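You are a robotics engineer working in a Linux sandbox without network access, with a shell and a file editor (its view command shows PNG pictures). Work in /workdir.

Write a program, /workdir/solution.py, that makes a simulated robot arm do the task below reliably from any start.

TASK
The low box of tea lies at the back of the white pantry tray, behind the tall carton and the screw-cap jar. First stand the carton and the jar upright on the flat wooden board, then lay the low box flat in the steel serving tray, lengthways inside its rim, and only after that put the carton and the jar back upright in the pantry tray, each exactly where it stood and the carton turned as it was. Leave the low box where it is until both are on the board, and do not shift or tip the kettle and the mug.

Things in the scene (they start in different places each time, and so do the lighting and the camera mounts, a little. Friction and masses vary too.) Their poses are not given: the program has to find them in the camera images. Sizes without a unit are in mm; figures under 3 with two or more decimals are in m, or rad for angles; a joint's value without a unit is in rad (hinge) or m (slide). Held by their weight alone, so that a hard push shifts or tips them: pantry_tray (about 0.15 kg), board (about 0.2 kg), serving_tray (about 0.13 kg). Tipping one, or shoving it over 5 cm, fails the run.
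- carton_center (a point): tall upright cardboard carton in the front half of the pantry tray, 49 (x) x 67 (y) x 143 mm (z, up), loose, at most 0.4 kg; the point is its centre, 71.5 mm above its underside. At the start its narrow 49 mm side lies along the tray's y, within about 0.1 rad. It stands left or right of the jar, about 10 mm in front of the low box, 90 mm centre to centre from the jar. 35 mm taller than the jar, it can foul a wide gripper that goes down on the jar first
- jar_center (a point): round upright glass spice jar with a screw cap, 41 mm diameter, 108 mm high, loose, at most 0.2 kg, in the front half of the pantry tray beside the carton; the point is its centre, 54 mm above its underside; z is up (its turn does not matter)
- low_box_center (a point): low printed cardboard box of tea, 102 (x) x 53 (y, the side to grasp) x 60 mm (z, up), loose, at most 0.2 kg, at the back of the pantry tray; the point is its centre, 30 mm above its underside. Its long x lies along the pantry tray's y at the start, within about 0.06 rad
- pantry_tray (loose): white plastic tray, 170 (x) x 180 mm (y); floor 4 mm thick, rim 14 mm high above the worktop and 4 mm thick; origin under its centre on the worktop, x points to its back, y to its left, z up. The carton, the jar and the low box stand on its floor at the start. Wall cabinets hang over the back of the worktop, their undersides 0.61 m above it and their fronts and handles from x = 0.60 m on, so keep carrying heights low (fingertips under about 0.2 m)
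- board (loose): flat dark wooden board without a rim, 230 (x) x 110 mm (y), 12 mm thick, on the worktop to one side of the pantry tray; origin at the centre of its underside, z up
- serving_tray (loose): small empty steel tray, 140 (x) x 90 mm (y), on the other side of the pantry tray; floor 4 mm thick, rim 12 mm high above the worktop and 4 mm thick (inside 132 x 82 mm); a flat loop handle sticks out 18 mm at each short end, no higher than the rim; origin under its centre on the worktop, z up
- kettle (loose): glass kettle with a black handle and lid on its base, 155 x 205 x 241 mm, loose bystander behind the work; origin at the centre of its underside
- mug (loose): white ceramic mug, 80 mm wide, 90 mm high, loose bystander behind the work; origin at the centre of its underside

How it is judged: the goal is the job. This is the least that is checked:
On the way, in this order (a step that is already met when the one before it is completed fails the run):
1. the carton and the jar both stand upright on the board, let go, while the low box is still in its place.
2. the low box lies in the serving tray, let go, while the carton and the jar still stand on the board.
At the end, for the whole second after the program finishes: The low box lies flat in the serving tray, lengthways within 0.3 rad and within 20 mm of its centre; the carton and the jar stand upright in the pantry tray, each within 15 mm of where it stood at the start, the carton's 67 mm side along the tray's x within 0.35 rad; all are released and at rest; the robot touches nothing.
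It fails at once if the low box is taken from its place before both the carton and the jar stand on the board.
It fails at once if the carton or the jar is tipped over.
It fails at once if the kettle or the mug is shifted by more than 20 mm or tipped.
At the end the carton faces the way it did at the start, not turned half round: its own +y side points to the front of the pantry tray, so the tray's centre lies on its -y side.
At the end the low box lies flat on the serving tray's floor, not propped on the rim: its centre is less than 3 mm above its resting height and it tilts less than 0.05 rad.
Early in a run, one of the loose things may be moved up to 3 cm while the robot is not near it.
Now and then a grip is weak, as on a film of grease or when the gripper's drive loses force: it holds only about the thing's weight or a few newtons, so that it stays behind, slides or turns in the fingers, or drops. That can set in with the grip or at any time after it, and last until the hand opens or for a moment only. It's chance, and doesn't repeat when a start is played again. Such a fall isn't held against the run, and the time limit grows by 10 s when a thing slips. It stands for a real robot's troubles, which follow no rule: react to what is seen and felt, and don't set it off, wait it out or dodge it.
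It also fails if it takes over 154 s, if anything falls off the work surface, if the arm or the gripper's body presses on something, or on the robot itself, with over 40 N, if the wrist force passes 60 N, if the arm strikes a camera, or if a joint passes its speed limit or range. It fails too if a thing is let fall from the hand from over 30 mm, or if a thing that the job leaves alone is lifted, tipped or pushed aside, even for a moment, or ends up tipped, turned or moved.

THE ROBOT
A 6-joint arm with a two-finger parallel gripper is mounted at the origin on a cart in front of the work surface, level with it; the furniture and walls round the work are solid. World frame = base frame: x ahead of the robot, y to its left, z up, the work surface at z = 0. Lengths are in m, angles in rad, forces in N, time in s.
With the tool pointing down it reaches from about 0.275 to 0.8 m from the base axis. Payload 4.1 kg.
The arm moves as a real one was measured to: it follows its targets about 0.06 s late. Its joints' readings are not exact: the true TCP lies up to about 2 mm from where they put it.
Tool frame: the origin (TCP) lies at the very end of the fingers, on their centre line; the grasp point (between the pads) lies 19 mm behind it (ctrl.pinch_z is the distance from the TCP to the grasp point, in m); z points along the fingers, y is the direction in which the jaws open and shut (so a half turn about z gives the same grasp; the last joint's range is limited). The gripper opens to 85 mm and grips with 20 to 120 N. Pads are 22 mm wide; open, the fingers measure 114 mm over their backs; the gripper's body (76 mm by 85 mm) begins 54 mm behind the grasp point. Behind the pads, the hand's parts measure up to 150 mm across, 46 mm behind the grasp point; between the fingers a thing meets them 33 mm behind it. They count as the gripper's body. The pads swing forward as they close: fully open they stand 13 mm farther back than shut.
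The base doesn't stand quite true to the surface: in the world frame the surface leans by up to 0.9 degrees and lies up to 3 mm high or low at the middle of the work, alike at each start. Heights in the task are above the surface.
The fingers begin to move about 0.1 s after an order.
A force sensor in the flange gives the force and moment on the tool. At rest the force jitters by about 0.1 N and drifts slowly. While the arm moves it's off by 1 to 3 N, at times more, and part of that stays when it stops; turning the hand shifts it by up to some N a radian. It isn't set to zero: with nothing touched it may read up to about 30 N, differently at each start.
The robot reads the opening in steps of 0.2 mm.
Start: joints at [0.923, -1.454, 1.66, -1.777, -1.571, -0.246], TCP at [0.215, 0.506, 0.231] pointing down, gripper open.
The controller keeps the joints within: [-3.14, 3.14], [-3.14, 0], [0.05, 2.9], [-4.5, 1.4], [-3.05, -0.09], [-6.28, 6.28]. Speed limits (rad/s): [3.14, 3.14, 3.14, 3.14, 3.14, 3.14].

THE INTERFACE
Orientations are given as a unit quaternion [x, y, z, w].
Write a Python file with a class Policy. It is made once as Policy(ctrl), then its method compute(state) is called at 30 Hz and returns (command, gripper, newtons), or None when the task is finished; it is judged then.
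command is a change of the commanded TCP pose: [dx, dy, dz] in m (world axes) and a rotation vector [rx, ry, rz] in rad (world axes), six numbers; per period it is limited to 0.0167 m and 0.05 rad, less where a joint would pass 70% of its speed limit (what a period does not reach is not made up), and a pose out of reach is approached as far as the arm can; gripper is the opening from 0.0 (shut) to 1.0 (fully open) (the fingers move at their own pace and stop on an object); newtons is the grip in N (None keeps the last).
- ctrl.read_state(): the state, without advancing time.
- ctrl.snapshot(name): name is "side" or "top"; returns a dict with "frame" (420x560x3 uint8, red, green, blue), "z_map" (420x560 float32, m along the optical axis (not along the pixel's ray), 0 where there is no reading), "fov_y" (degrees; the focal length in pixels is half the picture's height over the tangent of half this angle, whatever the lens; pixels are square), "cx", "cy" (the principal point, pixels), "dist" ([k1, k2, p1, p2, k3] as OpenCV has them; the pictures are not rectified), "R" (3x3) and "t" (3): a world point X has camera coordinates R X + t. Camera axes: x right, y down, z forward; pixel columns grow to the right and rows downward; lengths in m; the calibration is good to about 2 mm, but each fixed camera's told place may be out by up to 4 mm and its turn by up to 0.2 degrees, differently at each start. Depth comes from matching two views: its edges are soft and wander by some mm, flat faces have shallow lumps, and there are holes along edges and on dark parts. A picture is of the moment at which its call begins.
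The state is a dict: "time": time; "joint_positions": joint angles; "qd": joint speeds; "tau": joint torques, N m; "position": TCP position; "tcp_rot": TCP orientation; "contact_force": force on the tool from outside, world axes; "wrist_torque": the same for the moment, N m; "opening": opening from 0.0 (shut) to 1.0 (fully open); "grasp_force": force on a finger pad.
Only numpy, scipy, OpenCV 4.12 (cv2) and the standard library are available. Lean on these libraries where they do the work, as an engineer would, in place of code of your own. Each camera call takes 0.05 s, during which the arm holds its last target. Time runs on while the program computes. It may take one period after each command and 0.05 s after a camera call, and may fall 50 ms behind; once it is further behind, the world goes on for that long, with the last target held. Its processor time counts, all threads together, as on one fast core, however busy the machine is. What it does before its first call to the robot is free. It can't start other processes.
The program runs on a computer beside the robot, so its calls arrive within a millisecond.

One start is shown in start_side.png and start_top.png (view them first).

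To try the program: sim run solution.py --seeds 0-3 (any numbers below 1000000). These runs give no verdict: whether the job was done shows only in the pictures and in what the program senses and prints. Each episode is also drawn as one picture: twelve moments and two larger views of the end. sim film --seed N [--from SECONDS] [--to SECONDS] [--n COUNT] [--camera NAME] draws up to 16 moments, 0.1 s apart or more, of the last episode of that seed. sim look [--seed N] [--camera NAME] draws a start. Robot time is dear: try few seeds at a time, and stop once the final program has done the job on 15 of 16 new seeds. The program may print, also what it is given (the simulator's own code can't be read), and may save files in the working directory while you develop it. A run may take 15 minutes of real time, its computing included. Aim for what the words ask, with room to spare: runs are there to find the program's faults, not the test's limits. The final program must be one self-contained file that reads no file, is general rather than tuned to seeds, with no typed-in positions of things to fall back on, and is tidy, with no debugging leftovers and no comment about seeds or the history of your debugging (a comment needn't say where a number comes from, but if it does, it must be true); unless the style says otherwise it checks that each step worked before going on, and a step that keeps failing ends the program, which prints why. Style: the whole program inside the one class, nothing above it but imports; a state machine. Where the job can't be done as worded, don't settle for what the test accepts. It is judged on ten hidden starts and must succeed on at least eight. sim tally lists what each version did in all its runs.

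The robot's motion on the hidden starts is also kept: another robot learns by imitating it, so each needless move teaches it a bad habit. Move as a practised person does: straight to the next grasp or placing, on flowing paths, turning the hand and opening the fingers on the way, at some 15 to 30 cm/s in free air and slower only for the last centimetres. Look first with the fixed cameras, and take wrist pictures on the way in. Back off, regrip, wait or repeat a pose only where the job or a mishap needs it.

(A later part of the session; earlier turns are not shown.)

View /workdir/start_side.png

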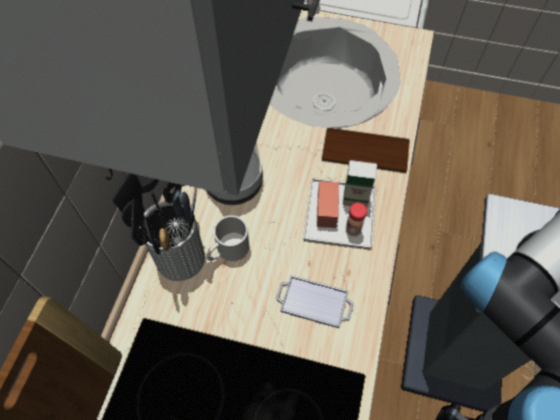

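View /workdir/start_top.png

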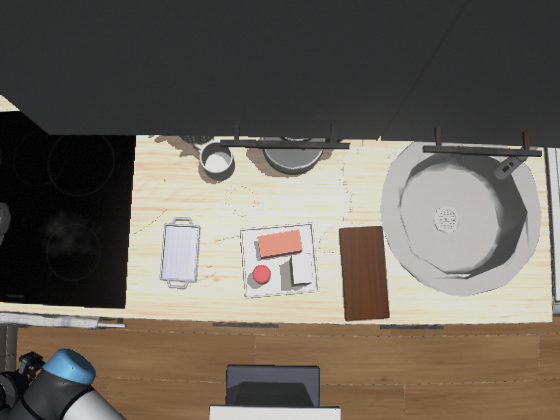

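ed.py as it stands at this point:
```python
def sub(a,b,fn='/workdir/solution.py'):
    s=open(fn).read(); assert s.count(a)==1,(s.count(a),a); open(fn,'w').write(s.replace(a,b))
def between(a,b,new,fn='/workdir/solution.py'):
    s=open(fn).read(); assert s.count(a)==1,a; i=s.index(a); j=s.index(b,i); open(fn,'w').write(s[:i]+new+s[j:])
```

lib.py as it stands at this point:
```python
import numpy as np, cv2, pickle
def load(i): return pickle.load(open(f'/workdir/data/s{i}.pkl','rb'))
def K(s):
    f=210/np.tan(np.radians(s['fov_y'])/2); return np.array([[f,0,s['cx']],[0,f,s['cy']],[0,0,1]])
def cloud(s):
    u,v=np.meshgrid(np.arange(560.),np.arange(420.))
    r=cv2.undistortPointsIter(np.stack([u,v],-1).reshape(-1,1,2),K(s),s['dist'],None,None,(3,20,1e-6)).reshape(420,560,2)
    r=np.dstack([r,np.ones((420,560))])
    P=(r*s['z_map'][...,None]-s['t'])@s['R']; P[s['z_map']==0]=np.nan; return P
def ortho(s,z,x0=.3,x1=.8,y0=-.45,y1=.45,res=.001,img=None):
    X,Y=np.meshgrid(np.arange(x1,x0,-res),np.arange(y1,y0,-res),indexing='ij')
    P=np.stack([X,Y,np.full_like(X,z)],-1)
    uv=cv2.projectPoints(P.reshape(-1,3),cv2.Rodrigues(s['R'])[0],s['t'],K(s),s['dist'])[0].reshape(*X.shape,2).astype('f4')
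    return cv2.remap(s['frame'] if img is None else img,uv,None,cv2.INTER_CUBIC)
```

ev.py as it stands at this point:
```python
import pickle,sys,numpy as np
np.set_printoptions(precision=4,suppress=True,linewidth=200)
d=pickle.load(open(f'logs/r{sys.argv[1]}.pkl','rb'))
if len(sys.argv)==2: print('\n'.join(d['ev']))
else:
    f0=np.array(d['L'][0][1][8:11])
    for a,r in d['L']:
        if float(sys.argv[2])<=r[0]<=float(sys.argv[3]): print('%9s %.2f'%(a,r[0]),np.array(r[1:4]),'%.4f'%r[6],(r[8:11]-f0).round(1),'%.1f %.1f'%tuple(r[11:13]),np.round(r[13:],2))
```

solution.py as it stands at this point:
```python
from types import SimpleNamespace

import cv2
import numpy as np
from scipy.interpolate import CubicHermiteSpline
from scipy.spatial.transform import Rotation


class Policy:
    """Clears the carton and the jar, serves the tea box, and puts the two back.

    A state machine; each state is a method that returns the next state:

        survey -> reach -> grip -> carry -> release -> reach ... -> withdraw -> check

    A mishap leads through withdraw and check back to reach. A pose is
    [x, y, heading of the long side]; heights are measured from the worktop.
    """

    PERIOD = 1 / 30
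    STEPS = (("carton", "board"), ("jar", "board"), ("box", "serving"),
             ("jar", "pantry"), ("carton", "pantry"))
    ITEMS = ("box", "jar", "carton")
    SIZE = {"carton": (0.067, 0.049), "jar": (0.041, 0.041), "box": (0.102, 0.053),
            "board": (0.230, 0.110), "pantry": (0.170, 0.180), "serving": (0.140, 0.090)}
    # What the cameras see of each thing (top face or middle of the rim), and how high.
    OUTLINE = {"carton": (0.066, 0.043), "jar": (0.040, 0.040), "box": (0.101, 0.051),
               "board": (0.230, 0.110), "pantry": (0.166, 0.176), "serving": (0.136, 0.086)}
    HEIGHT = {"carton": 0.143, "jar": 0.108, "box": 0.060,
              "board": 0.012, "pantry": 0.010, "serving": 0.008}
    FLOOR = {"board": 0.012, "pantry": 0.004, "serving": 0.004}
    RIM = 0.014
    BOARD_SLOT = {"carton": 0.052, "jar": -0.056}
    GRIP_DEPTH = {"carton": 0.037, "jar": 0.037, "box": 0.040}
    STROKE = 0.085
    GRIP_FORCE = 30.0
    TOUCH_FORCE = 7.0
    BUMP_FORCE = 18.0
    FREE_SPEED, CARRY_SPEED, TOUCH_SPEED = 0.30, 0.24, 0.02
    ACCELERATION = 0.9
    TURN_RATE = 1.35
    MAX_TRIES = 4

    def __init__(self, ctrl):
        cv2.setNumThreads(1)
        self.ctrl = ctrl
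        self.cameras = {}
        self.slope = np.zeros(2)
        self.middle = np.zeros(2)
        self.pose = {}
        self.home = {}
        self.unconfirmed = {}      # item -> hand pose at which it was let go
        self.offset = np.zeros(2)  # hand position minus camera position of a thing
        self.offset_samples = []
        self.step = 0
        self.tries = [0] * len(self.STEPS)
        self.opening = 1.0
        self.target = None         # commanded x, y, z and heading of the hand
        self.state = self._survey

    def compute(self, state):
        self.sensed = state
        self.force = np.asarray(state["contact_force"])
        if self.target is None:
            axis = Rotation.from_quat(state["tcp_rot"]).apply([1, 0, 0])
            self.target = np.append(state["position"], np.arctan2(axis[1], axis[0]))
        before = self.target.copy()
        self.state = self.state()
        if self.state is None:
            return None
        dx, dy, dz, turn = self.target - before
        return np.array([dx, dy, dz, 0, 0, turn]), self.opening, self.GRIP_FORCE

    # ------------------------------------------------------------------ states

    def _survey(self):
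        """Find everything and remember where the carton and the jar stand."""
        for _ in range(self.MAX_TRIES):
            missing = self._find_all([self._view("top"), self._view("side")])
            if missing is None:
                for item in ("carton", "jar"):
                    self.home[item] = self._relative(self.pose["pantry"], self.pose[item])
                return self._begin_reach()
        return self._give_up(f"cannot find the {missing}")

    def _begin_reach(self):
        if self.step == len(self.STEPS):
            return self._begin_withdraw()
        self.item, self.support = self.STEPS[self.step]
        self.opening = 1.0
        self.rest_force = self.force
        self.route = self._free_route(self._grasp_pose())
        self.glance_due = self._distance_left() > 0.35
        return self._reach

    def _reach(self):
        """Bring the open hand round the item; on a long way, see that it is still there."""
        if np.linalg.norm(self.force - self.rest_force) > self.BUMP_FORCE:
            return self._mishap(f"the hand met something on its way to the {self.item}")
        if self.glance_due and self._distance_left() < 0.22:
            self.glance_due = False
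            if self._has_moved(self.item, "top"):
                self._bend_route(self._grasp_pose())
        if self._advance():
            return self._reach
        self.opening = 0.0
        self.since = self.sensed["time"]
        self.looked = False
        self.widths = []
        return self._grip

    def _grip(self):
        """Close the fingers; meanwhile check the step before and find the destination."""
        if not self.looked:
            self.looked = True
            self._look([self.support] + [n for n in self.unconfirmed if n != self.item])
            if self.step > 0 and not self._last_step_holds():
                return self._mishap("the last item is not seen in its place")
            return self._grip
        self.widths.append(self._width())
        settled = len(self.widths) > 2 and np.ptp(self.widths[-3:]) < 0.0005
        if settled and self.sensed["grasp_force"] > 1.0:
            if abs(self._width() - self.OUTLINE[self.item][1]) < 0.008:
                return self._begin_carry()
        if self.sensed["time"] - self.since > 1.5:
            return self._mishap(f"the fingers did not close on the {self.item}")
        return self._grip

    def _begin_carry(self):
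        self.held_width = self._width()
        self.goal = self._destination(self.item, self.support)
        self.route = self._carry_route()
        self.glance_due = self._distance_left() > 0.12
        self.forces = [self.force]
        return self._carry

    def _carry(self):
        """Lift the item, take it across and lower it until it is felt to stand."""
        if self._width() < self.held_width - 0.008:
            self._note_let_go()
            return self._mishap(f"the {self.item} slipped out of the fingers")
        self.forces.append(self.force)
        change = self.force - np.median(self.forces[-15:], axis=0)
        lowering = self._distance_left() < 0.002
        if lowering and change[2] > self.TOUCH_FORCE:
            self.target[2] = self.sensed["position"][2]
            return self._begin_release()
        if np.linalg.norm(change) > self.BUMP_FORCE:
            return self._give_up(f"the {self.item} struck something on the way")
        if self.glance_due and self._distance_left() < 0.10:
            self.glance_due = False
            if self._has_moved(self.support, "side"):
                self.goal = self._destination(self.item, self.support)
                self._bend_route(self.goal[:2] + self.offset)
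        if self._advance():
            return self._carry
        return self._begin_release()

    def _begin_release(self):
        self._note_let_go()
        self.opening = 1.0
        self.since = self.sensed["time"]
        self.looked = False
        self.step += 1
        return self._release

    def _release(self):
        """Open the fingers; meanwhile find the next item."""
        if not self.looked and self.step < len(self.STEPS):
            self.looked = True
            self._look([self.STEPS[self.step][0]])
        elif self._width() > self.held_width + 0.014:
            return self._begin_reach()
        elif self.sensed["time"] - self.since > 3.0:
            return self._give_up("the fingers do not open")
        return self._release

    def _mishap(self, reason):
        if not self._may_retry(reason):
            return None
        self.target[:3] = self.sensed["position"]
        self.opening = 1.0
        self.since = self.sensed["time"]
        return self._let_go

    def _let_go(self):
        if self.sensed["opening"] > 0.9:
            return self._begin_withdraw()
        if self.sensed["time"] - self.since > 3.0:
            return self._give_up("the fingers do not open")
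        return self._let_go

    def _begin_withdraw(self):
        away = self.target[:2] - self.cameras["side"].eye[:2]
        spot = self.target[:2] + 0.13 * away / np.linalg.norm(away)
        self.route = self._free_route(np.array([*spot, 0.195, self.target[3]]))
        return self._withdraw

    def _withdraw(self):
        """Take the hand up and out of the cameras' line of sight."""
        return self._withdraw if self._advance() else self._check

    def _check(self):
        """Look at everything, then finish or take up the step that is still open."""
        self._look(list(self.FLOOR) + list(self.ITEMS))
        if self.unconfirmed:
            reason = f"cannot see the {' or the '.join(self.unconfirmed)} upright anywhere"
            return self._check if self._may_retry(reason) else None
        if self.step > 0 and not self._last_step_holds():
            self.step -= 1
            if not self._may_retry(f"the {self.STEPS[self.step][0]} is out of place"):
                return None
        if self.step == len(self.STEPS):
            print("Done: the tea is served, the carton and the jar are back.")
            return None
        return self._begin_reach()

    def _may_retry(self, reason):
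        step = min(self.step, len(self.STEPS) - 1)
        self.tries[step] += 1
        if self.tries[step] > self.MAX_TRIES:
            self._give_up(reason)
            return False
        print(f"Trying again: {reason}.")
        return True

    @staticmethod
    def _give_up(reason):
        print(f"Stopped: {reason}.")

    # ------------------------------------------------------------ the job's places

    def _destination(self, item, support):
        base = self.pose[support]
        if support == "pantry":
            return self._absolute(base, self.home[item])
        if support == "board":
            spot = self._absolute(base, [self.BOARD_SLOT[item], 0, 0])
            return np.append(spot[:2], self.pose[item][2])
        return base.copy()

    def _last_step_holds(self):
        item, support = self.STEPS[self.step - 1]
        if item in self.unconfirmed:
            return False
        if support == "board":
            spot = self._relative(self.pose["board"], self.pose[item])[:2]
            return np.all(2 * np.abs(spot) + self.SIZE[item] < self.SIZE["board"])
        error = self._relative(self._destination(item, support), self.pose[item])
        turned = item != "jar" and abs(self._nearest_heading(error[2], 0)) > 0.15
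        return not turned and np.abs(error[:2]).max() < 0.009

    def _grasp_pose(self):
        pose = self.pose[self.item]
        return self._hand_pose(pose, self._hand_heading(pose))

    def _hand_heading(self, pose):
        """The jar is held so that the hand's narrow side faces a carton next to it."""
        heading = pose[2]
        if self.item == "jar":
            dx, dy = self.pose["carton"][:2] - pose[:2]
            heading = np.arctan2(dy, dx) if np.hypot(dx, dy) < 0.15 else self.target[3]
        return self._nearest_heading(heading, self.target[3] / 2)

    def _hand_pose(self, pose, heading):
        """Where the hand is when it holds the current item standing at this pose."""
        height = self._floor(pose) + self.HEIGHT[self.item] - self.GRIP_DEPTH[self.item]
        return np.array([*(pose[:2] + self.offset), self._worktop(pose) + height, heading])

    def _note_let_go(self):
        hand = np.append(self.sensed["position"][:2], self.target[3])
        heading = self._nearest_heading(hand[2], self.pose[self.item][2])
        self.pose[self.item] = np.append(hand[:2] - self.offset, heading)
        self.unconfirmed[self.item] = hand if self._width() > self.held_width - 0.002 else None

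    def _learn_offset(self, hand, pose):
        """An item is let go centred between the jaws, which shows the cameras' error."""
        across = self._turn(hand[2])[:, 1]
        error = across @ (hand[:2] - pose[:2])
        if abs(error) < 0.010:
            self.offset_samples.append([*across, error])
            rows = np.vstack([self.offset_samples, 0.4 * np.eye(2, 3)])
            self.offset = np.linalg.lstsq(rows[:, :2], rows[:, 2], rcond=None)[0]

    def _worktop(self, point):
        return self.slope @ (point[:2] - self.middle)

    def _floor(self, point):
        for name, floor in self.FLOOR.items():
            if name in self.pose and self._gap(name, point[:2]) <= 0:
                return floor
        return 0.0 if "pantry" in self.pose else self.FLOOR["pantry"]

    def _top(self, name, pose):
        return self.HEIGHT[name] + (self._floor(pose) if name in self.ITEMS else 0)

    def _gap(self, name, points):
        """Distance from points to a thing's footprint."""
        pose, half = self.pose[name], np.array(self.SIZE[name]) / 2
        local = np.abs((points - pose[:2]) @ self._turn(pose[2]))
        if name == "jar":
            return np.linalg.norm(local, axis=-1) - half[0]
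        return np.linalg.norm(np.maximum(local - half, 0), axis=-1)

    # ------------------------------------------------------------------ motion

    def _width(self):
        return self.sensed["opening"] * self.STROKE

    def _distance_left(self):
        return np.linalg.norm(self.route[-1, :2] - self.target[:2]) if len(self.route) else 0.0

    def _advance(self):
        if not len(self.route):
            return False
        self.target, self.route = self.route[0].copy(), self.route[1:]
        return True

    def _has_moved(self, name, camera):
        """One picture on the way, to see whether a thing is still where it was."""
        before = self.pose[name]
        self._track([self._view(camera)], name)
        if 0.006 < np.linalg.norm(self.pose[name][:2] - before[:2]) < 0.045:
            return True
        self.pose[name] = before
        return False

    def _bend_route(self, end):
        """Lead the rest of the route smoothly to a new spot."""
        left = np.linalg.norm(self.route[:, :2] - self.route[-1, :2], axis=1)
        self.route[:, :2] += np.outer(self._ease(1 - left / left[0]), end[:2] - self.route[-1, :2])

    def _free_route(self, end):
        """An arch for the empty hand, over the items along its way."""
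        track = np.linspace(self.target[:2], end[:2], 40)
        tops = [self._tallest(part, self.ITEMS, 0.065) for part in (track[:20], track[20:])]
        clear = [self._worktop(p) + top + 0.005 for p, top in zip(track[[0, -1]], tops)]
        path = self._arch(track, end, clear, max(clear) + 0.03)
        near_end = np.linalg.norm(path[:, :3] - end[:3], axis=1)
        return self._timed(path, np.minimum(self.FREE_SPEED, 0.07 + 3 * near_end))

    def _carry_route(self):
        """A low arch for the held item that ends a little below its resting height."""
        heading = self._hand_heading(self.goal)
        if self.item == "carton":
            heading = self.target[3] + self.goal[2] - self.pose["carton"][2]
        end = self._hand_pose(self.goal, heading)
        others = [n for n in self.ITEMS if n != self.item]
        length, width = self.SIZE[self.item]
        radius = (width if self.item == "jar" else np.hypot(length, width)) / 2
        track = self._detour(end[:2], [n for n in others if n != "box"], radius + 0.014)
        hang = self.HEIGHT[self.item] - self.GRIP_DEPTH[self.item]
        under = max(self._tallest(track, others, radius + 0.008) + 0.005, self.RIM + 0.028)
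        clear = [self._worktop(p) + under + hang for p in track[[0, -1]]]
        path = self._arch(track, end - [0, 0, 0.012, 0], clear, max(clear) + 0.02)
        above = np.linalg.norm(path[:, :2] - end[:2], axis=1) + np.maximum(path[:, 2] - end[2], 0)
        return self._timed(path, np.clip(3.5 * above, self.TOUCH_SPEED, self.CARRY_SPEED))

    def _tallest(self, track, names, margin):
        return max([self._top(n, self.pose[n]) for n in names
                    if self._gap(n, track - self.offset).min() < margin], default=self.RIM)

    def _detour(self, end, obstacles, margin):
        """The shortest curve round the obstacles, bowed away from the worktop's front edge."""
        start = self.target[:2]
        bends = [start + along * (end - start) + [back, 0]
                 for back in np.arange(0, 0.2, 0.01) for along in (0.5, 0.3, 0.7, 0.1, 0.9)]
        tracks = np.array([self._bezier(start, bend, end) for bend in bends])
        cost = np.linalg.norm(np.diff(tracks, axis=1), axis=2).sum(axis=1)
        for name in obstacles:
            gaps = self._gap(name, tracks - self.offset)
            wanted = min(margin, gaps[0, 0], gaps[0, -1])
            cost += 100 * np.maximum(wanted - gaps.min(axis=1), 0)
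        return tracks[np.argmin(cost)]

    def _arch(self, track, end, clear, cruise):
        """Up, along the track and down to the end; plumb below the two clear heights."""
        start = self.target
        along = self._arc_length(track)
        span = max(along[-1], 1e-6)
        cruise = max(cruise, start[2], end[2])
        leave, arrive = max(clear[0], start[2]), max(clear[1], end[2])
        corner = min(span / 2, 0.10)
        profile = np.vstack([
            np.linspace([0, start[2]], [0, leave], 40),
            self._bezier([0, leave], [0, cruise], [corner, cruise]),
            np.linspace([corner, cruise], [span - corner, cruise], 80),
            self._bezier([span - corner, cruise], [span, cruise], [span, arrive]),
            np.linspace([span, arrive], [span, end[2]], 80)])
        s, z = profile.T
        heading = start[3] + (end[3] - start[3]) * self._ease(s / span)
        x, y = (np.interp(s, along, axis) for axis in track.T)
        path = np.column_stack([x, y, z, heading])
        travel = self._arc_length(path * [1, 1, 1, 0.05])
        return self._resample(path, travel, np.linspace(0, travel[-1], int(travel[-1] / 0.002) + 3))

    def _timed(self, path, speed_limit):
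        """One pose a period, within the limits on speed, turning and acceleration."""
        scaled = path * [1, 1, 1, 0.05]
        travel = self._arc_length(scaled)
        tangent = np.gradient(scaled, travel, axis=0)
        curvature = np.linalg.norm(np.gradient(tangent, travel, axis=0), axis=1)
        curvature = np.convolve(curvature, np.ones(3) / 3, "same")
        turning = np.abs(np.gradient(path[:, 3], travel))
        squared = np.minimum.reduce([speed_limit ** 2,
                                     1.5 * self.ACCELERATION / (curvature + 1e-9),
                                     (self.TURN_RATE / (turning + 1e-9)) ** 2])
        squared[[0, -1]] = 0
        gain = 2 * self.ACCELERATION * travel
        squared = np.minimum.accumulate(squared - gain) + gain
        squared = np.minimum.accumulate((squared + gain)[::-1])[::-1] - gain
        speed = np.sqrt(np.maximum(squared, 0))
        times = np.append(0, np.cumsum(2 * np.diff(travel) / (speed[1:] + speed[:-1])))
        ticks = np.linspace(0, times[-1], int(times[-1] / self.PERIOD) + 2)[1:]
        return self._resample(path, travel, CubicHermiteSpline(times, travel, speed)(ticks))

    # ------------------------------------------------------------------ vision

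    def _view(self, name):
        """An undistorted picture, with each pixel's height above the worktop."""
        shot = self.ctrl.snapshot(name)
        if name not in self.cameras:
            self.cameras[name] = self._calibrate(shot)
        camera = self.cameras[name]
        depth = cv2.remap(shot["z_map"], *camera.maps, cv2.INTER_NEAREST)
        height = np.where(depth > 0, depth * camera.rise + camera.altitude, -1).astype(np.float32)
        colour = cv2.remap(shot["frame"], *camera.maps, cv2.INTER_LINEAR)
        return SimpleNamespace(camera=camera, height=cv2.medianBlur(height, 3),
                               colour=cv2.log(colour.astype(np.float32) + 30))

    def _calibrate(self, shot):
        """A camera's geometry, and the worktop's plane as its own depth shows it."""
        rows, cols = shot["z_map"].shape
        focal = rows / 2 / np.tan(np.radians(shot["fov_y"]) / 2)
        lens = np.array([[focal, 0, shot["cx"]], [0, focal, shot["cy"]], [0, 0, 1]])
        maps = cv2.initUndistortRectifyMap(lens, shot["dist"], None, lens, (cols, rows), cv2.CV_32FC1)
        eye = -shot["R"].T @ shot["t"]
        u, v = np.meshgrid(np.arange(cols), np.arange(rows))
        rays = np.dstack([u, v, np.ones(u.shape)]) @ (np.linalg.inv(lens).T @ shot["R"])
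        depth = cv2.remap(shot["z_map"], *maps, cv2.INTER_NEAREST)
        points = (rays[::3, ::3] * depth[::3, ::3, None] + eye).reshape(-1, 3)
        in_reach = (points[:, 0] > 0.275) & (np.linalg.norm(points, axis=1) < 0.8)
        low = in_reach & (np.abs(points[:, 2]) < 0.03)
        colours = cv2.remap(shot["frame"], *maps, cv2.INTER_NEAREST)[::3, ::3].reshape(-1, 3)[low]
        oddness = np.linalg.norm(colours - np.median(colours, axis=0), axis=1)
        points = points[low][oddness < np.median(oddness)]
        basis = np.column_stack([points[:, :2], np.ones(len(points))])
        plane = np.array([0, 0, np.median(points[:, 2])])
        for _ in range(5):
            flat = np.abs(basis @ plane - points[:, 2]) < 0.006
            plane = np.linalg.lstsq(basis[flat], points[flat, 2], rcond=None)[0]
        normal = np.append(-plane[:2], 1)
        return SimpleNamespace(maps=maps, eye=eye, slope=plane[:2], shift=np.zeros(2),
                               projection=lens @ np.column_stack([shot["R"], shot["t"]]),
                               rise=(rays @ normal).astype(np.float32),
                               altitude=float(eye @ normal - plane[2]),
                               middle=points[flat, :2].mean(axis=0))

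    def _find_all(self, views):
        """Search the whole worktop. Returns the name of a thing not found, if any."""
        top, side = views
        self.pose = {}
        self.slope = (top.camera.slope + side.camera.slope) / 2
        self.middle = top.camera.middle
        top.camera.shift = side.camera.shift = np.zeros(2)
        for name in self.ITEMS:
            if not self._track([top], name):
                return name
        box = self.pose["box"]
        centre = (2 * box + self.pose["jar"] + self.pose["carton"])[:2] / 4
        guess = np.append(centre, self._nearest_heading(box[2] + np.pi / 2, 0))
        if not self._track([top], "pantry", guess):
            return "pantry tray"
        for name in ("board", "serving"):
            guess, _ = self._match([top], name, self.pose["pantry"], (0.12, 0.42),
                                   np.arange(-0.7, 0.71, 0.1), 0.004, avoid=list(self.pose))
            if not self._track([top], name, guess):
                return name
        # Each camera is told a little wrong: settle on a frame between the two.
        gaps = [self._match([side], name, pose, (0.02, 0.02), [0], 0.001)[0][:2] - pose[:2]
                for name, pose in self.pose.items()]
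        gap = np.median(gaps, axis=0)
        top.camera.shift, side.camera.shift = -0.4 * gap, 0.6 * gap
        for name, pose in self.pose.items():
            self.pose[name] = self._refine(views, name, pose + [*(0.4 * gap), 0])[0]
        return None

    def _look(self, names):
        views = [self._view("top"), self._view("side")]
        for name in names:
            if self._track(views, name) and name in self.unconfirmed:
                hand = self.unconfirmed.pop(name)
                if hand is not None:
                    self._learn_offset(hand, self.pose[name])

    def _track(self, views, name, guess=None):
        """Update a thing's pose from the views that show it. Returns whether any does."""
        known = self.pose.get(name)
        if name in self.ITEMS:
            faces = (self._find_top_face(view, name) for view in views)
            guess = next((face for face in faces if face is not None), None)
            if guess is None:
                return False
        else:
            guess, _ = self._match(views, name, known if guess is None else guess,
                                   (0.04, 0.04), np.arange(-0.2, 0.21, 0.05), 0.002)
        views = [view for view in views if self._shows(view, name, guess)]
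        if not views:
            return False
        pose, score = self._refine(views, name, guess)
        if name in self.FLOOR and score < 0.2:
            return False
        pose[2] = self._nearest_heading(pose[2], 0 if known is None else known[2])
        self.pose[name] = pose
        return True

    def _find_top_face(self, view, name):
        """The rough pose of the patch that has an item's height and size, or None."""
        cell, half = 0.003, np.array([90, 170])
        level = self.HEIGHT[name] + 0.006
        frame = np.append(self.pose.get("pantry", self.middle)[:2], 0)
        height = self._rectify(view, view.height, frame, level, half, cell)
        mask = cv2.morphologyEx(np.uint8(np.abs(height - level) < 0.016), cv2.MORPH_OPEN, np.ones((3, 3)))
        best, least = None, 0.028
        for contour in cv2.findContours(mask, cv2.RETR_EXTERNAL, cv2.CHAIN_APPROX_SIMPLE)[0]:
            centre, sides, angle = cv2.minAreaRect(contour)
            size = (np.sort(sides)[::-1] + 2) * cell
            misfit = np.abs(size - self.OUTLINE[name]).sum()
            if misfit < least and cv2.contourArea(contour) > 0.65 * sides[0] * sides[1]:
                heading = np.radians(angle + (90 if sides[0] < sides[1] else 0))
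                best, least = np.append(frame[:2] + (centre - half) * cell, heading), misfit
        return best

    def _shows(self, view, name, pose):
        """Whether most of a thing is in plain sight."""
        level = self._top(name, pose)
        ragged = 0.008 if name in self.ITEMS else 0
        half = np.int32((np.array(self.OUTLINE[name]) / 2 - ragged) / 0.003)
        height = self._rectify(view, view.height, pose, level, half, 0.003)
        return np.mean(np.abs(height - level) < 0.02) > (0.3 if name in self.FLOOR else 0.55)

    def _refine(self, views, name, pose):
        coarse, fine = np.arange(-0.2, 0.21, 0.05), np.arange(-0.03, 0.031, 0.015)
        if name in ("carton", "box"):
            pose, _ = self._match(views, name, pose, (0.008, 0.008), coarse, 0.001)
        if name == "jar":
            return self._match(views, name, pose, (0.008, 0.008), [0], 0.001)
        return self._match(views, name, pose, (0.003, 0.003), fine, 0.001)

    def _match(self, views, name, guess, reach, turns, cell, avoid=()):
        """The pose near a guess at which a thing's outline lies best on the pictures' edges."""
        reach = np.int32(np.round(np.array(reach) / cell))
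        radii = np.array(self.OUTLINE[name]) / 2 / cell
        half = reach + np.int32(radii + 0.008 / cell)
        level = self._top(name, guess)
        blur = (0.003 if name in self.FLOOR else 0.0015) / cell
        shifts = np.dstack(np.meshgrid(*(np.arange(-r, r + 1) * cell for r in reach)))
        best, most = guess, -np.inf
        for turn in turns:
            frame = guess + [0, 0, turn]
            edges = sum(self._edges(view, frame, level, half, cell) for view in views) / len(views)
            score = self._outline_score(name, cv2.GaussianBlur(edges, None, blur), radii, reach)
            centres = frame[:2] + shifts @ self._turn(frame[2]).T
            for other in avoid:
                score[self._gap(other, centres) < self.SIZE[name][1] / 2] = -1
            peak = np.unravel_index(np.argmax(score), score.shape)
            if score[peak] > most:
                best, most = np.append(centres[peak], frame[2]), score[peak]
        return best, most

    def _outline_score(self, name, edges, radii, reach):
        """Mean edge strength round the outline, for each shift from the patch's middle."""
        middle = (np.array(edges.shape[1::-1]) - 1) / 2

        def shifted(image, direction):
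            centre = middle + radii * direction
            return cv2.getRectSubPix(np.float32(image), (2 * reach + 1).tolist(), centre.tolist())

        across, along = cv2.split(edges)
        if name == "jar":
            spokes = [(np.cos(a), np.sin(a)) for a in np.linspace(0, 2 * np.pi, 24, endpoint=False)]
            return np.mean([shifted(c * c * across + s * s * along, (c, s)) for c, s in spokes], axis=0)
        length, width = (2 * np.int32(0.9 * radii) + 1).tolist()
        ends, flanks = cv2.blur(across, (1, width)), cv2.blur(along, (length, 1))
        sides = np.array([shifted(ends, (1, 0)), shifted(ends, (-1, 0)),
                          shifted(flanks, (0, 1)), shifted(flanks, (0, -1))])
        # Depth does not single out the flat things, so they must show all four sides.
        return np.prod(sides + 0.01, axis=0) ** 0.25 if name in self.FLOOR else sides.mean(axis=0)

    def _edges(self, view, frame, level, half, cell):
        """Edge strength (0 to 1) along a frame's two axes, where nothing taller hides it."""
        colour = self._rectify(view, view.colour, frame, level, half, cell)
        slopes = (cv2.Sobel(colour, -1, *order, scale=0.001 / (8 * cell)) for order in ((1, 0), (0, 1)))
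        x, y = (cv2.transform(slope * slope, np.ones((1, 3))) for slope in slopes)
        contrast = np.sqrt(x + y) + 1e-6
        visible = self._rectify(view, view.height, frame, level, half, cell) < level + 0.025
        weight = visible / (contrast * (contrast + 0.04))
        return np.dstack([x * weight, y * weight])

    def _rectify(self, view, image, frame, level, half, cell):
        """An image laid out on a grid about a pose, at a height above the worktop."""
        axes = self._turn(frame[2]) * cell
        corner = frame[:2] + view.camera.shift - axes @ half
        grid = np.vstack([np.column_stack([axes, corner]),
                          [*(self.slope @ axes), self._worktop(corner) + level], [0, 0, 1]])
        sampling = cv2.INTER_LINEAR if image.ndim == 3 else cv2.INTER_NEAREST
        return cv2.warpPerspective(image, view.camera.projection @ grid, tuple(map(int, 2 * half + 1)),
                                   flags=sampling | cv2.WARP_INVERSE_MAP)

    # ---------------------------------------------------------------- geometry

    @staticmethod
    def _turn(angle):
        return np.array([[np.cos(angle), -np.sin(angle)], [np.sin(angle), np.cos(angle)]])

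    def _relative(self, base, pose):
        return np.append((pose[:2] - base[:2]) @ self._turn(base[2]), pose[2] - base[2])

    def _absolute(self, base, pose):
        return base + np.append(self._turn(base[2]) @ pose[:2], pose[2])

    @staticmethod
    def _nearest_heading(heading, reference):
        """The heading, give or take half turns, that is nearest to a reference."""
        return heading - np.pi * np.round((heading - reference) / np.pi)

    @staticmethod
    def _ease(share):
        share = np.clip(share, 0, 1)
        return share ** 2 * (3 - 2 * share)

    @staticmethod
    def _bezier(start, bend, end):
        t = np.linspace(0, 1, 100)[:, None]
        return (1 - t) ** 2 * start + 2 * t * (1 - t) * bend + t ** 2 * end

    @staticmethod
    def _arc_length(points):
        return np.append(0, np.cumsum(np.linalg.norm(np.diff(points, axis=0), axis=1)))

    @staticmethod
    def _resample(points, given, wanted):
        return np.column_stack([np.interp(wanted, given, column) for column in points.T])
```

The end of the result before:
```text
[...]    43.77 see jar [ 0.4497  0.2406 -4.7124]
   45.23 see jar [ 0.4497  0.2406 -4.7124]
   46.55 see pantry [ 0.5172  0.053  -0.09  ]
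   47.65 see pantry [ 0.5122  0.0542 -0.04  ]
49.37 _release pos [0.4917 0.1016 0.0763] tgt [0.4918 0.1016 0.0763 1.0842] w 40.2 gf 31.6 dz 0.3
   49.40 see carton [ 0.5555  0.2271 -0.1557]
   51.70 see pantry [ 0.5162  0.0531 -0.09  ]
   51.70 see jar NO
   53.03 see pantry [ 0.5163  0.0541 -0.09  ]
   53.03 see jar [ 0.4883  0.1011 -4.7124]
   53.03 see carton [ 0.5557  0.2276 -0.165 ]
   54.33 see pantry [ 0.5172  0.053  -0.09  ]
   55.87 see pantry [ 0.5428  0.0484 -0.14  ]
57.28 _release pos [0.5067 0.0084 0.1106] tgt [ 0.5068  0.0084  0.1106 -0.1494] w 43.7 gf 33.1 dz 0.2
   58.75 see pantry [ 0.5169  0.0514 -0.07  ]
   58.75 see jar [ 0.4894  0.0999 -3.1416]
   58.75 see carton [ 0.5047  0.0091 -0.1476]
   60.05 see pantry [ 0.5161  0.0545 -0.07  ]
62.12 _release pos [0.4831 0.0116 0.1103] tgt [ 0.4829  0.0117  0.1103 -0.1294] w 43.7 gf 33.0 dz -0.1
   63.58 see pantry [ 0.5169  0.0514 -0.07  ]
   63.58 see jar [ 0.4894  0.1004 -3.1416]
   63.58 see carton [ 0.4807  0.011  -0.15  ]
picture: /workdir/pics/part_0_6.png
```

```bash
cd /workdir; cat > e3.py <<'E'
from ed import *
between('    def _edges(','    def _rectify(','''    def _edges(self, views, frame, level, half, cell, hidden_value):
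        """Edge strength (0 to 1) along a frame's two axes, from the views that see each spot."""
        total, count = 0.001 * hidden_value, 0.001
        fringe = np.ones((2 * int(0.004 / cell) + 1,) * 2, np.uint8)
        for view in views:
            colour = self._rectify(view, view.colour, frame, level, half, cell)
            slopes = (cv2.Sobel(colour, -1, dx, 1 - dx, scale=0.001 / (8 * cell)) for dx in (1, 0))
            x, y = (cv2.transform(slope * slope, np.ones((1, 3))) for slope in slopes)
            contrast = np.sqrt(x + y) + 1e-6
            height = self._rectify(view, view.filled_height, frame, level, half, cell)
            visible = np.float32(cv2.erode(np.uint8(height < level + 0.025), fringe))
            weight = visible / (contrast * (contrast + 0.04))
            total = total + cv2.merge([x * weight, y * weight])
            count = count + cv2.merge([visible, visible])
        return total / count

'''.replace(", hidden_value","").replace("hidden_value","self.HIDDEN_EDGE"))
sub("sum(self._edges(view, frame, level, half, cell) for view in views) / len(views)","self._edges(views, frame, level, half, cell)")
sub('''        return SimpleNamespace(camera=camera, height=cv2.medianBlur(height, 3),
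''','''        height = cv2.medianBlur(height, 3)
        filled = np.where(height > -1, height, cv2.dilate(height, np.ones((9, 9), np.uint8)))
        return SimpleNamespace(camera=camera, height=height, filled_height=filled,
''')
sub("    MAX_TRIES = 4\n","    HIDDEN_EDGE = 0.22    # edge strength credited where no camera sees\n    CLEAR_OUTLINE = 0.30  # least score at which a tray or the board counts as seen\n    MAX_TRIES = 4\n")
between('    def _look(','    def _find_top_face(','''    def _look(self, names, cameras=("top", "side")):
        """Update the poses of the named things. Returns the items that are not in sight."""
        views = [self._view(camera) for camera in cameras]
        unseen = []
        for name in names:
            if name in self.FLOOR:
                self._locate_support(views, name, self.pose[name])
            elif not self._locate_item(views, name):
                unseen.append(name)
            elif name in self.set_down_at:
                self._learn_offset(self.set_down_at.pop(name), self.pose[name])
        return unseen

    def _locate_support(self, views, name, guess):
        """Fit a tray or the board near a guess; a known pose yields only to a much better one."""
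        needed = self.CLEAR_OUTLINE
        if name in self.pose:
            needed = max(needed, 1.3 * self._match(views, name, guess, (0, 0), [0], 0.002)[1])
        pose, score = self._match(views, name, guess, (0.04, 0.04), np.linspace(-0.2, 0.2, 9), 0.002)
        if score > needed:
            self.pose[name] = self._refine(views, name, pose)
        return name in self.pose

    def _locate_item(self, views, name):
        """Fit an upright item in the views that show its top. Returns whether any does."""
        for view in views:
            guess = self._find_top_face(view, name)
            if guess is not None and self._shows(view, name, guess):
                pose = self._refine([v for v in views if self._shows(v, name, guess)], name, guess)
                pose[2] = self._nearest_heading(pose[2], self.pose.get(name, np.zeros(3))[2])
                self.pose[name] = pose
                return True
        return False

''')
between('    def _shows(','    def _match(','''    def _shows(self, view, name, pose):
        """Whether most of an item's top is in plain sight."""
        level = self._top(name, pose)
        half = np.int32((np.array(self.OUTLINE[name]) / 2 - 0.008) / 0.003)
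        height = self._rectify(view, view.height, pose, level, half, 0.003)
        return np.mean(np.abs(height - level) < 0.02) > 0.6

    def _refine(self, views, name, pose):
        if name in self.ITEMS:
            turns = [0] if name == "jar" else np.linspace(-0.2, 0.2, 9)
            pose, _ = self._match(views, name, pose, (0.012, 0.012), turns, 0.001)
        if name != "jar":
            pose, _ = self._match(views, name, pose, (0.003, 0.003), np.linspace(-0.03, 0.03, 5), 0.001)
        return pose

''')
sub("if not self._track([top], name):","if not self._locate_item([top], name):")
sub('self._track([top], "pantry", guess)','self._locate_support([top], "pantry", guess)')
sub('self._track([top], name, guess)','self._locate_support([top], name, guess)')
sub("pose + [*(0.4 * gap), 0])[0]","pose + [*(0.4 * gap), 0])")
sub("self._track([self._view(camera)], name)","self._look([name], [camera])")
between("        self.unconfirmed = {}","        self.opening = 1.0\n        self.target = None",'''        self.set_down_at = {}      # item -> hand pose at which it was let go, until next seen
        self.offset = np.zeros(2)  # hand position minus camera position of a thing
        self.offset_samples = []
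        self.todo = list(self.STEPS)
        self.placed = {}           # item -> the support on which it should now stand
        self.tries = Counter()
''')
sub("from types","from collections import Counter\nfrom types")
between('    def _begin_reach(','    def _mishap(','''    def _begin_reach(self):
        self.item, self.support = self.todo[0]
        self.placed.pop(self.item, None)
        self.route = self._free_route(self._grasp_pose())
        self.glance_due = not self.placed and self._distance_left() > 0.3
        self.forces = [self.force]
        return self._reach

    def _reach(self):
        """Bring the open hand round the item; on the way in, see that it is still there."""
        if np.linalg.norm(self._feel()[-1]) > self.BUMP_FORCE:
            return self._mishap(f"the hand met something on its way to the {self.item}")
        if self.glance_due and self._distance_left() < 0.22:
            self.glance_due = False
            if self._has_moved(self.item, "top"):
                self._bend_route(self._grasp_pose())
        if self._advance():
            return self._reach
        self._move_fingers(0.0)
        return self._look_while_closing

    def _look_while_closing(self):
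        """Check the earlier steps and find the destination, before anything is lifted."""
        unseen = self._look([self.support, *self.placed])
        if "box" in unseen or self._misplaced():
            return self._mishap("an item is not seen where it was put")
        self.widths = []
        return self._grip

    def _grip(self):
        """Wait until the fingers rest on something as wide as the item."""
        self.widths.append(self._width())
        settled = len(self.widths) > 2 and np.ptp(self.widths[-3:]) < 0.0005
        if settled and abs(self._width() - self.OUTLINE[self.item][1]) < 0.007:
            return self._begin_carry()
        if self._fingers_overdue():
            return self._mishap(f"the fingers did not close on the {self.item}")
        return self._grip

    def _begin_carry(self):
        self.held_width = self._width()
        self.set_down_at.pop(self.item, None)
        self.goal = self._destination(self.item, self.support)
        self.route = self._carry_route()
        self.glance_due = not self.placed and self._distance_left() > 0.12
        self.forces = [self.force]
        return self._carry

    def _carry(self):
        """Lift the item, take it across and lower it until it is felt to stand."""
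        if self._width() < self.held_width - 0.008:
            self._note_item_at_hand()
            return self._mishap(f"the {self.item} slipped out of the fingers")
        change = self._feel()
        above = self.sensed["position"][2] - self._hand_pose(self.goal, 0)[2]
        if self._distance_left() < 0.002 and self.sinking:
            light_touch = above < 0.006 and change[:, 2].mean() > self.LIGHT_TOUCH_FORCE
            if light_touch or change[-1, 2] > self.TOUCH_FORCE:
                return self._begin_release(as_expected=abs(above) < 0.005)
        if np.linalg.norm(change[-1]) > self.BUMP_FORCE:
            return self._give_up(f"the {self.item} struck something on the way")
        if self.glance_due and self._distance_left() < 0.10:
            self.glance_due = False
            if self._has_moved(self.support, "side"):
                self.goal = self._destination(self.item, self.support)
                self._bend_route(self.goal[:2] + self.offset)
        return self._carry if self._advance() else self._begin_release(as_expected=False)

    def _begin_release(self, as_expected):
        self.target[2] = self.sensed["position"][2]
        self._note_item_at_hand()
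        self._move_fingers(1.0)
        self.placed[self.item] = self.support
        self.todo.pop(0)
        if as_expected and self.todo:
            self.set_down_at[self.item] = self.target[[0, 1, 3]]
            return self._look_while_opening
        return self._let_go

    def _look_while_opening(self):
        self._look([self.todo[0][0]])
        return self._release

    def _release(self):
        """Leave for the next item as soon as the fingers are clear."""
        return self._once_open(self._begin_reach)

    def _let_go(self):
        """Leave for a look at everything as soon as the fingers are clear."""
        return self._once_open(self._begin_withdraw)

    def _once_open(self, begin_next):
        if self._width() > self.OUTLINE[self.item][1] + 0.016:
            return begin_next()
        return self._give_up("the fingers do not open") if self._fingers_overdue() else self.state

''')
between('    def _mishap(','    def _begin_withdraw(','')
between('    def _check(','    @staticmethod\n    def _give_up','''    def _check(self):
        """Look at everything, then finish or take up what is still to be done."""
        unseen = self._look([*self.FLOOR, *self.ITEMS])
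        if self.item in unseen:
            reason = f"the {self.item} is not seen upright anywhere"
            return self._check if self._may_retry(reason) else None
        for item in self._misplaced():
            self.todo.insert(0, (item, self.placed.pop(item)))
            if not self._may_retry(f"the {item} is out of place"):
                return None
        if self.todo:
            return self._begin_reach()
        print("Done: the tea is served, the carton and the jar are back.")
        return None

    def _mishap(self, reason):
        self.target[:3] = self.sensed["position"]
        self._move_fingers(1.0)
        return self._let_go if self._may_retry(reason) else None

    def _may_retry(self, reason):
        self.tries[self.item, self.support] += 1
        if self.tries[self.item, self.support] > self.MAX_TRIES:
            self._give_up(reason)
            return False
        print(f"Trying again: {reason}.")
        return True

''')
between('    def _last_step_holds(','    def _grasp_pose','''    def _misplaced(self):
        return [item for item, support in self.placed.items() if not self._in_place(item, support)]

    def _in_place(self, item, support):
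        if support == "pantry":
            error = self._relative(self._destination(item, support), self.pose[item])
            return np.hypot(*error[:2]) < 0.009 and (item == "jar" or abs(error[2]) < 0.2)
        spot = self._relative(self.pose[support], self.pose[item])
        extent = np.abs(self._turn(0 if item == "jar" else spot[2])) @ self.SIZE[item] / 2
        border = 0.006 if support == "serving" else 0.0
        return np.all(np.abs(spot[:2]) + extent + border < np.array(self.SIZE[support]) / 2)

''')
between('    def _note_let_go(','    def _learn_offset','''    def _note_item_at_hand(self):
        heading = self._nearest_heading(self.target[3], self.goal[2])
        self.pose[self.item] = np.append(self.sensed["position"][:2] - self.offset, heading)

''')
sub("np.hypot(dx, dy) < 0.15","np.hypot(dx, dy) < 0.125")
sub('''    def _distance_left(''','''    def _move_fingers(self, opening):
        self.opening = opening
        self.fingers_ordered = self.sensed["time"]

    def _fingers_overdue(self):
        return self.sensed["time"] - self.fingers_ordered > 2.5

    def _feel(self):
        """The last three force readings, less the level of the half second before."""
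        self.forces.append(self.force)
        return self.forces[-3:] - np.median(self.forces[-18:], axis=0)

    def _distance_left(''')
sub('''        self.target, self.route = self.route[0]''','''        self.sinking = self.route[0, 2] < self.target[2]
        self.target, self.route = self.route[0]''')
sub('''        self.route = self._carry_route()
''','''        self.route = self._carry_route()
        self.sinking = False
''')
sub("    TOUCH_FORCE = 7.0\n","    LIGHT_TOUCH_FORCE = 2.0\n    TOUCH_FORCE = 5.0\n")
sub('"box": 0.040}','"box": 0.037}')
sub("[0, 0, 0.012, 0]","[0, 0, 0.008, 0]")
sub('''    def _track(s,v,n,guess=None):
        r=super()._track(v,n,guess);''','''    def _locate_support(s,v,n,g):
        r=super()._locate_support(v,n,g)
        if r and s.pose[n] is not g: s.ev.append('   %.2f MOVED %s %s'%(s.sensed['time'],n,s.pose[n]))
        return r
    def _locate_item(s,v,n):
        r=super()._locate_item(v,n);''','wrap.txt')
sub("if b=='_release' else","if a=='_carry' else",'wrap.txt')
sub("shots=s.ctrl.shots)","shots=s.ctrl.shots[:2]+s.ctrl.shots[2:][-35:])",'wrap.txt')
sub("            return None\n","            print('dz',[e.split('dz')[1] for e in s.ev if 'dz' in e],[e.strip() for e in s.ev if 'NO' in e or ('MOVED' in e and ' 0.00 M' not in e)])\n            return None\n",'wrap.txt')
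E
python3 e3.py; sed -i 's/GRIP_DEPTH = {.*/GRIP_DEPTH = 0.037/; s/GRIP_DEPTH\[self.item\]/GRIP_DEPTH/' solution.py
cat > replay.py <<'E'
import pickle,sys,time,numpy as np
from solution import Policy
from lib import load
np.set_printoptions(precision=3,suppress=True,linewidth=200)
class C:
    def snapshot(s,n): return s.x
def view(p,n,x): p.ctrl.x=x; return p._view(n)
for i in range(16):
    d=load(i);p=Policy(C());t=time.process_time();V=[view(p,n,d[n][0]) for n in('top','side')];r=p._find_all(V)
    print(i,r,'%.2f'%(time.process_time()-t),[round(float(p._match(V[:1],n,p.pose[n],(.002,.002),[.025],.002)[1]),2) for n in p.FLOOR if n in p.pose],p.pose.get('serving'),p.pose['carton'])
for k in sys.argv[1:]:
    S=pickle.load(open(f'logs/r{k}.pkl','rb'))['shots'];p=Policy(C());G={}
    for t,n,x in S:G.setdefault(t,[]).append((n,x))
    print('run',k);worst=0
    for t,g in G.items():
        V=[view(p,*a) for a in g]
        if t==0: p._find_all(V[-2:]);continue
        for n in p.FLOOR:
            o=p.pose[n];a=p._match(V,n,o,(0,0),[0],.002)[1];q,b=p._match(V,n,o,(.04,.04),np.linspace(-.2,.2,9),.002)
            p._locate_support(V,n,o)
            if b>1.12*a: print('  %.1f'%t,len(V),n,'%.2f %.2f'%(a,b),q-o,'TAKEN' if p.pose[n] is not o else '')
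E
python3 replay.py 0 1 2 3 4 5 6 7 8 9;  python3 ev.py 7 14 18 | awk 'NR%3==0'
```

```text
0 None 0.95 [0.7, 0.46, 0.53] [ 0.522  0.259 -0.157] [ 0.481  0.052 -0.183]
1 None 0.95 [0.71, 0.49, 0.56] [ 0.504 -0.209  0.127] [0.44  0.075 0.13 ]
2 None 0.94 [0.68, 0.55, 0.58] [0.515 0.259 0.05 ] [ 0.491 -0.007 -0.1  ]
3 None 0.96 [0.69, 0.45, 0.54] [ 0.519  0.251 -0.02 ] [ 0.488 -0.056 -0.169]
4 None 0.95 [0.68, 0.31, 0.5] [ 0.475 -0.205  0.047] [0.436 0.048 0.059]
5 None 0.80 [0.7, 0.39, 0.51] [ 0.463 -0.201 -0.08 ] [ 0.48   0.009 -0.144]
6 None 0.89 [0.68, 0.4, 0.5] [ 0.514 -0.212  0.115] [ 0.473  0.052 -0.18 ]
7 None 0.87 [0.71, 0.39, 0.53] [ 0.498  0.257 -0.062] [ 0.479  0.108 -0.085]
8 None 0.97 [0.71, 0.36, 0.48] [ 0.467 -0.21  -0.058] [0.449 0.107 0.02 ]
9 None 0.93 [0.7, 0.45, 0.56] [ 0.464 -0.205 -0.139] [ 0.488  0.045 -0.   ]
10 None 0.92 [0.69, 0.44, 0.45] [ 0.508  0.248 -0.055] [ 0.5    0.043 -0.245]
11 None 0.93 [0.71, 0.53, 0.49] [ 0.534 -0.209  0.034] [ 0.449  0.067 -0.215]
12 None 0.93 [0.7, 0.41, 0.48] [0.523 0.255 0.139] [ 0.496 -0.004  0.035]
13 None 0.94 [0.69, 0.43, 0.48] [ 0.499  0.244 -0.12 ] [ 0.472 -0.022  0.085]
14 None 0.79 [0.69, 0.42, 0.55] [ 0.499 -0.205 -0.135] [ 0.491 -0.038  0.03 ]
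15 None 0.90 [0.68, 0.35, 0.44] [ 0.494 -0.198  0.105] [ 0.485  0.101 -0.25 ]
run 0
  6.1 2 board 0.16 0.65 [0.011 0.015 0.   ] TAKEN
run 1
  5.7 2 board 0.14 0.70 [-0.008 -0.018  0.   ] TAKEN
run 2
  1.7 1 serving 0.07 0.60 [0.009 0.024 0.   ] TAKEN
run 3
  4.5 1 board 0.25 0.59 [-0.02   0.002  0.   ] TAKEN
run 4
  4.4 1 board 0.10 0.72 [-0.01   0.016  0.   ] TAKEN
run 5
  2.9 2 board 0.08 0.72 [ 0.018 -0.014  0.   ] TAKEN
  15.9 1 serving 0.31 0.38 [-0.04  -0.001  0.1  ] 
run 6
  4.4 1 board 0.14 0.74 [-0.016 -0.009  0.   ] TAKEN
run 7
  2.8 2 serving 0.12 0.50 [0.023 0.009 0.   ] TAKEN
run 8
  1.3 1 board 0.19 0.72 [0.016 0.003 0.   ] TAKEN
  26.0 1 pantry 0.27 0.32 [-0.002  0.014  0.05 ] 
run 9
  1.4 1 board 0.13 0.54 [-0.012  0.019  0.   ] TAKEN
    _grip 14.07 [0.5415 0.057  0.0247] 0.0244 [-0.5  0.5 -0.9] 84.9 0.0 [-0.21 -0.05  0.03]
    _grip 14.27 [0.5417 0.057  0.0244] 0.0244 [-0.9  0.2 -0.1] 68.2 0.0 [-0.2  -0.04  0.06]
    _grip 14.37 [0.5418 0.057  0.0245] 0.0244 [0.1 0.3 0.2] 53.8 0.0 [-0.22 -0.2   0.06]
    _grip 14.47 [0.5419 0.057  0.0246] 0.0244 [-0.3  0.1  2.5] 51.1 32.8 [-0.2  -0.02  0.05]
   _carry 14.57 [0.5417 0.057  0.0248] 0.0289 [-0.4 -0.1 -2. ] 51.1 32.5 [-0.22 -0.06  0.04]
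   _carry 14.67 [0.5413 0.0571 0.0301] 0.0423 [-0.5  0.7 -2.9] 51.1 32.5 [-0.21 -0.07  0.04]
   _carry 14.77 [0.5414 0.0571 0.0445] 0.0606 [-0.3  0.5 -2. ] 51.1 32.5 [-0.19 -0.05  0.05]
   _carry 14.87 [0.5418 0.0573 0.0621] 0.0717 [-0.1 -0.6  1.3] 51.1 32.5 [-0.4  -0.09  0.05]
   _carry 14.97 [0.5411 0.0652 0.0728] 0.0784 [-0.7 -2.4  0.2] 51.1 32.5 [-0.49 -0.08  0.06]
   _carry 15.07 [0.5391 0.0847 0.079 ] 0.0815 [ 0.8 -0.3 -0.4] 51.1 32.5 [-0.2  -0.07  0.04]
   _carry 15.17 [0.537  0.1047 0.0817] 0.0827 [-0.   1.4 -1.7] 51.1 32.5 [-0.12 -0.07  0.03]
   _carry 15.27 [0.5353 0.1203 0.0828] 0.0833 [ 0.9 -1.3 -0.9] 51.1 32.4 [-0.17 -0.08 -0.  ]
   _carry 15.37 [0.5339 0.1337 0.0833] 0.0836 [ 1.1 -1.3 -0.4] 51.1 32.4 [-0.23 -0.08 -0.03]
   _carry 15.47 [0.5327 0.1463 0.0836] 0.0837 [ 0.2 -0.3 -1.6] 51.1 32.4 [-0.21 -0.07 -0.04]
   _carry 15.57 [0.5314 0.1585 0.0836] 0.0837 [-0.8 -1.6 -0.5] 51.1 32.4 [-0.24 -0.08 -0.06]
   _carry 15.72 [0.5302 0.1706 0.0835] 0.0835 [ 1.  -2.6 -1.8] 51.1 32.4 [-0.34 -0.09 -0.07]
   _carry 15.82 [0.529  0.183  0.0834] 0.0831 [ 0.8 -2.3 -1.5] 51.1 32.4 [-0.27 -0.08 -0.1 ]
   _carry 15.92 [0.5276 0.1963 0.0829] 0.0823 [ 0.5 -2.7 -1.6] 51.1 32.4 [-0.3  -0.09 -0.12]
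   _carry 16.02 [0.5261 0.2111 0.0819] 0.0805 [-1.6 -3.  -0.4] 51.1 32.4 [-0.36 -0.08 -0.12]
   _carry 16.12 [0.5243 0.2298 0.0799] 0.0758 [-0.  -2.8  0.1] 51.1 31.9 [-0.35 -0.08 -0.14]
   _carry 16.22 [0.5223 0.2505 0.075 ] 0.0677 [-1.  -1.8 -1.1] 51.2 9.3 [-0.06 -0.03 -0.16]
   _carry 16.32 [0.521  0.2617 0.0662] 0.0560 [-0.7 -1.1 -0.9] 50.9 39.2 [-0.02 -0.04 -0.15]
   _carry 16.42 [0.5208 0.2626 0.0547] 0.0471 [-0.6 -2.8 -1.3] 50.9 39.2 [-0.28 -0.08 -0.15]
   _carry 16.52 [0.5208 0.2624 0.046 ] 0.0408 [-0.4 -2.7 -0.7] 50.9 39.2 [-0.26 -0.09 -0.14]
   _carry 16.62 [0.5209 0.2624 0.04  ] 0.0364 [-0.4 -3.3 -1.2] 50.9 39.2 [-0.29 -0.07 -0.15]
   _carry 16.72 [0.5208 0.2624 0.0357] 0.0332 [-0.3 -2.7 -0.9] 50.9 39.2 [-0.27 -0.08 -0.14]
   _carry 16.82 [0.5209 0.2624 0.0327] 0.0310 [ 0.2 -2.8 -0.8] 50.9 39.2 [-0.28 -0.08 -0.16]
   _carry 16.92 [0.5209 0.2624 0.0306] 0.0290 [-0.9 -2.8 -1. ] 50.9 39.2 [-0.26 -0.06 -0.16]
 _release 17.02 [0.5214 0.2625 0.0293] 0.0294 [-1.9 -4.  15.6] 50.9 41.5 [-0.09  0.81 -0.11]
 _release 17.22 [0.521  0.2624 0.0294] 0.0294 [-0.2 -3.1  0.4] 68.6 0.0 [-0.29 -0.07 -0.15]
   _reach 17.32 [0.5209 0.2624 0.0297] 0.0338 [-0.4 -3.3 -0.6] 81.9 0.0 [-0.27 -0.08 -0.16]
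   _reach 17.42 [0.5207 0.2623 0.0351] 0.0473 [-0.3 -3.4 -1.6] 84.9 0.0 [-0.29 -0.08 -0.14]
   _reach 17.52 [0.5207 0.2623 0.0496] 0.0696 [-0.9 -2.5 -2.8] 84.9 0.0 [-0.28 -0.07 -0.15]
   _reach 17.62 [0.5207 0.2621 0.0731] 0.0987 [ 0.2 -1.9 -1.4] 84.9 0.0 [-0.2  -0.07 -0.13]
   _reach 17.72 [0.5205 0.2576 0.1023] 0.1250 [-0.2 -1.   0.1] 84.9 0.0 [-0.09 -0.08 -0.15]
   _reach 17.82 [0.519  0.2431 0.1278] 0.1429 [ 0.4 -1.4 -0.3] 84.9 0.0 [-0.08 -0.08 -0.15]
   _reach 17.92 [0.5164 0.2189 0.1446] 0.1516 [ 0.6 -1.1  0.7] 84.9 0.0 [-0.21 -0.07 -0.13]
```

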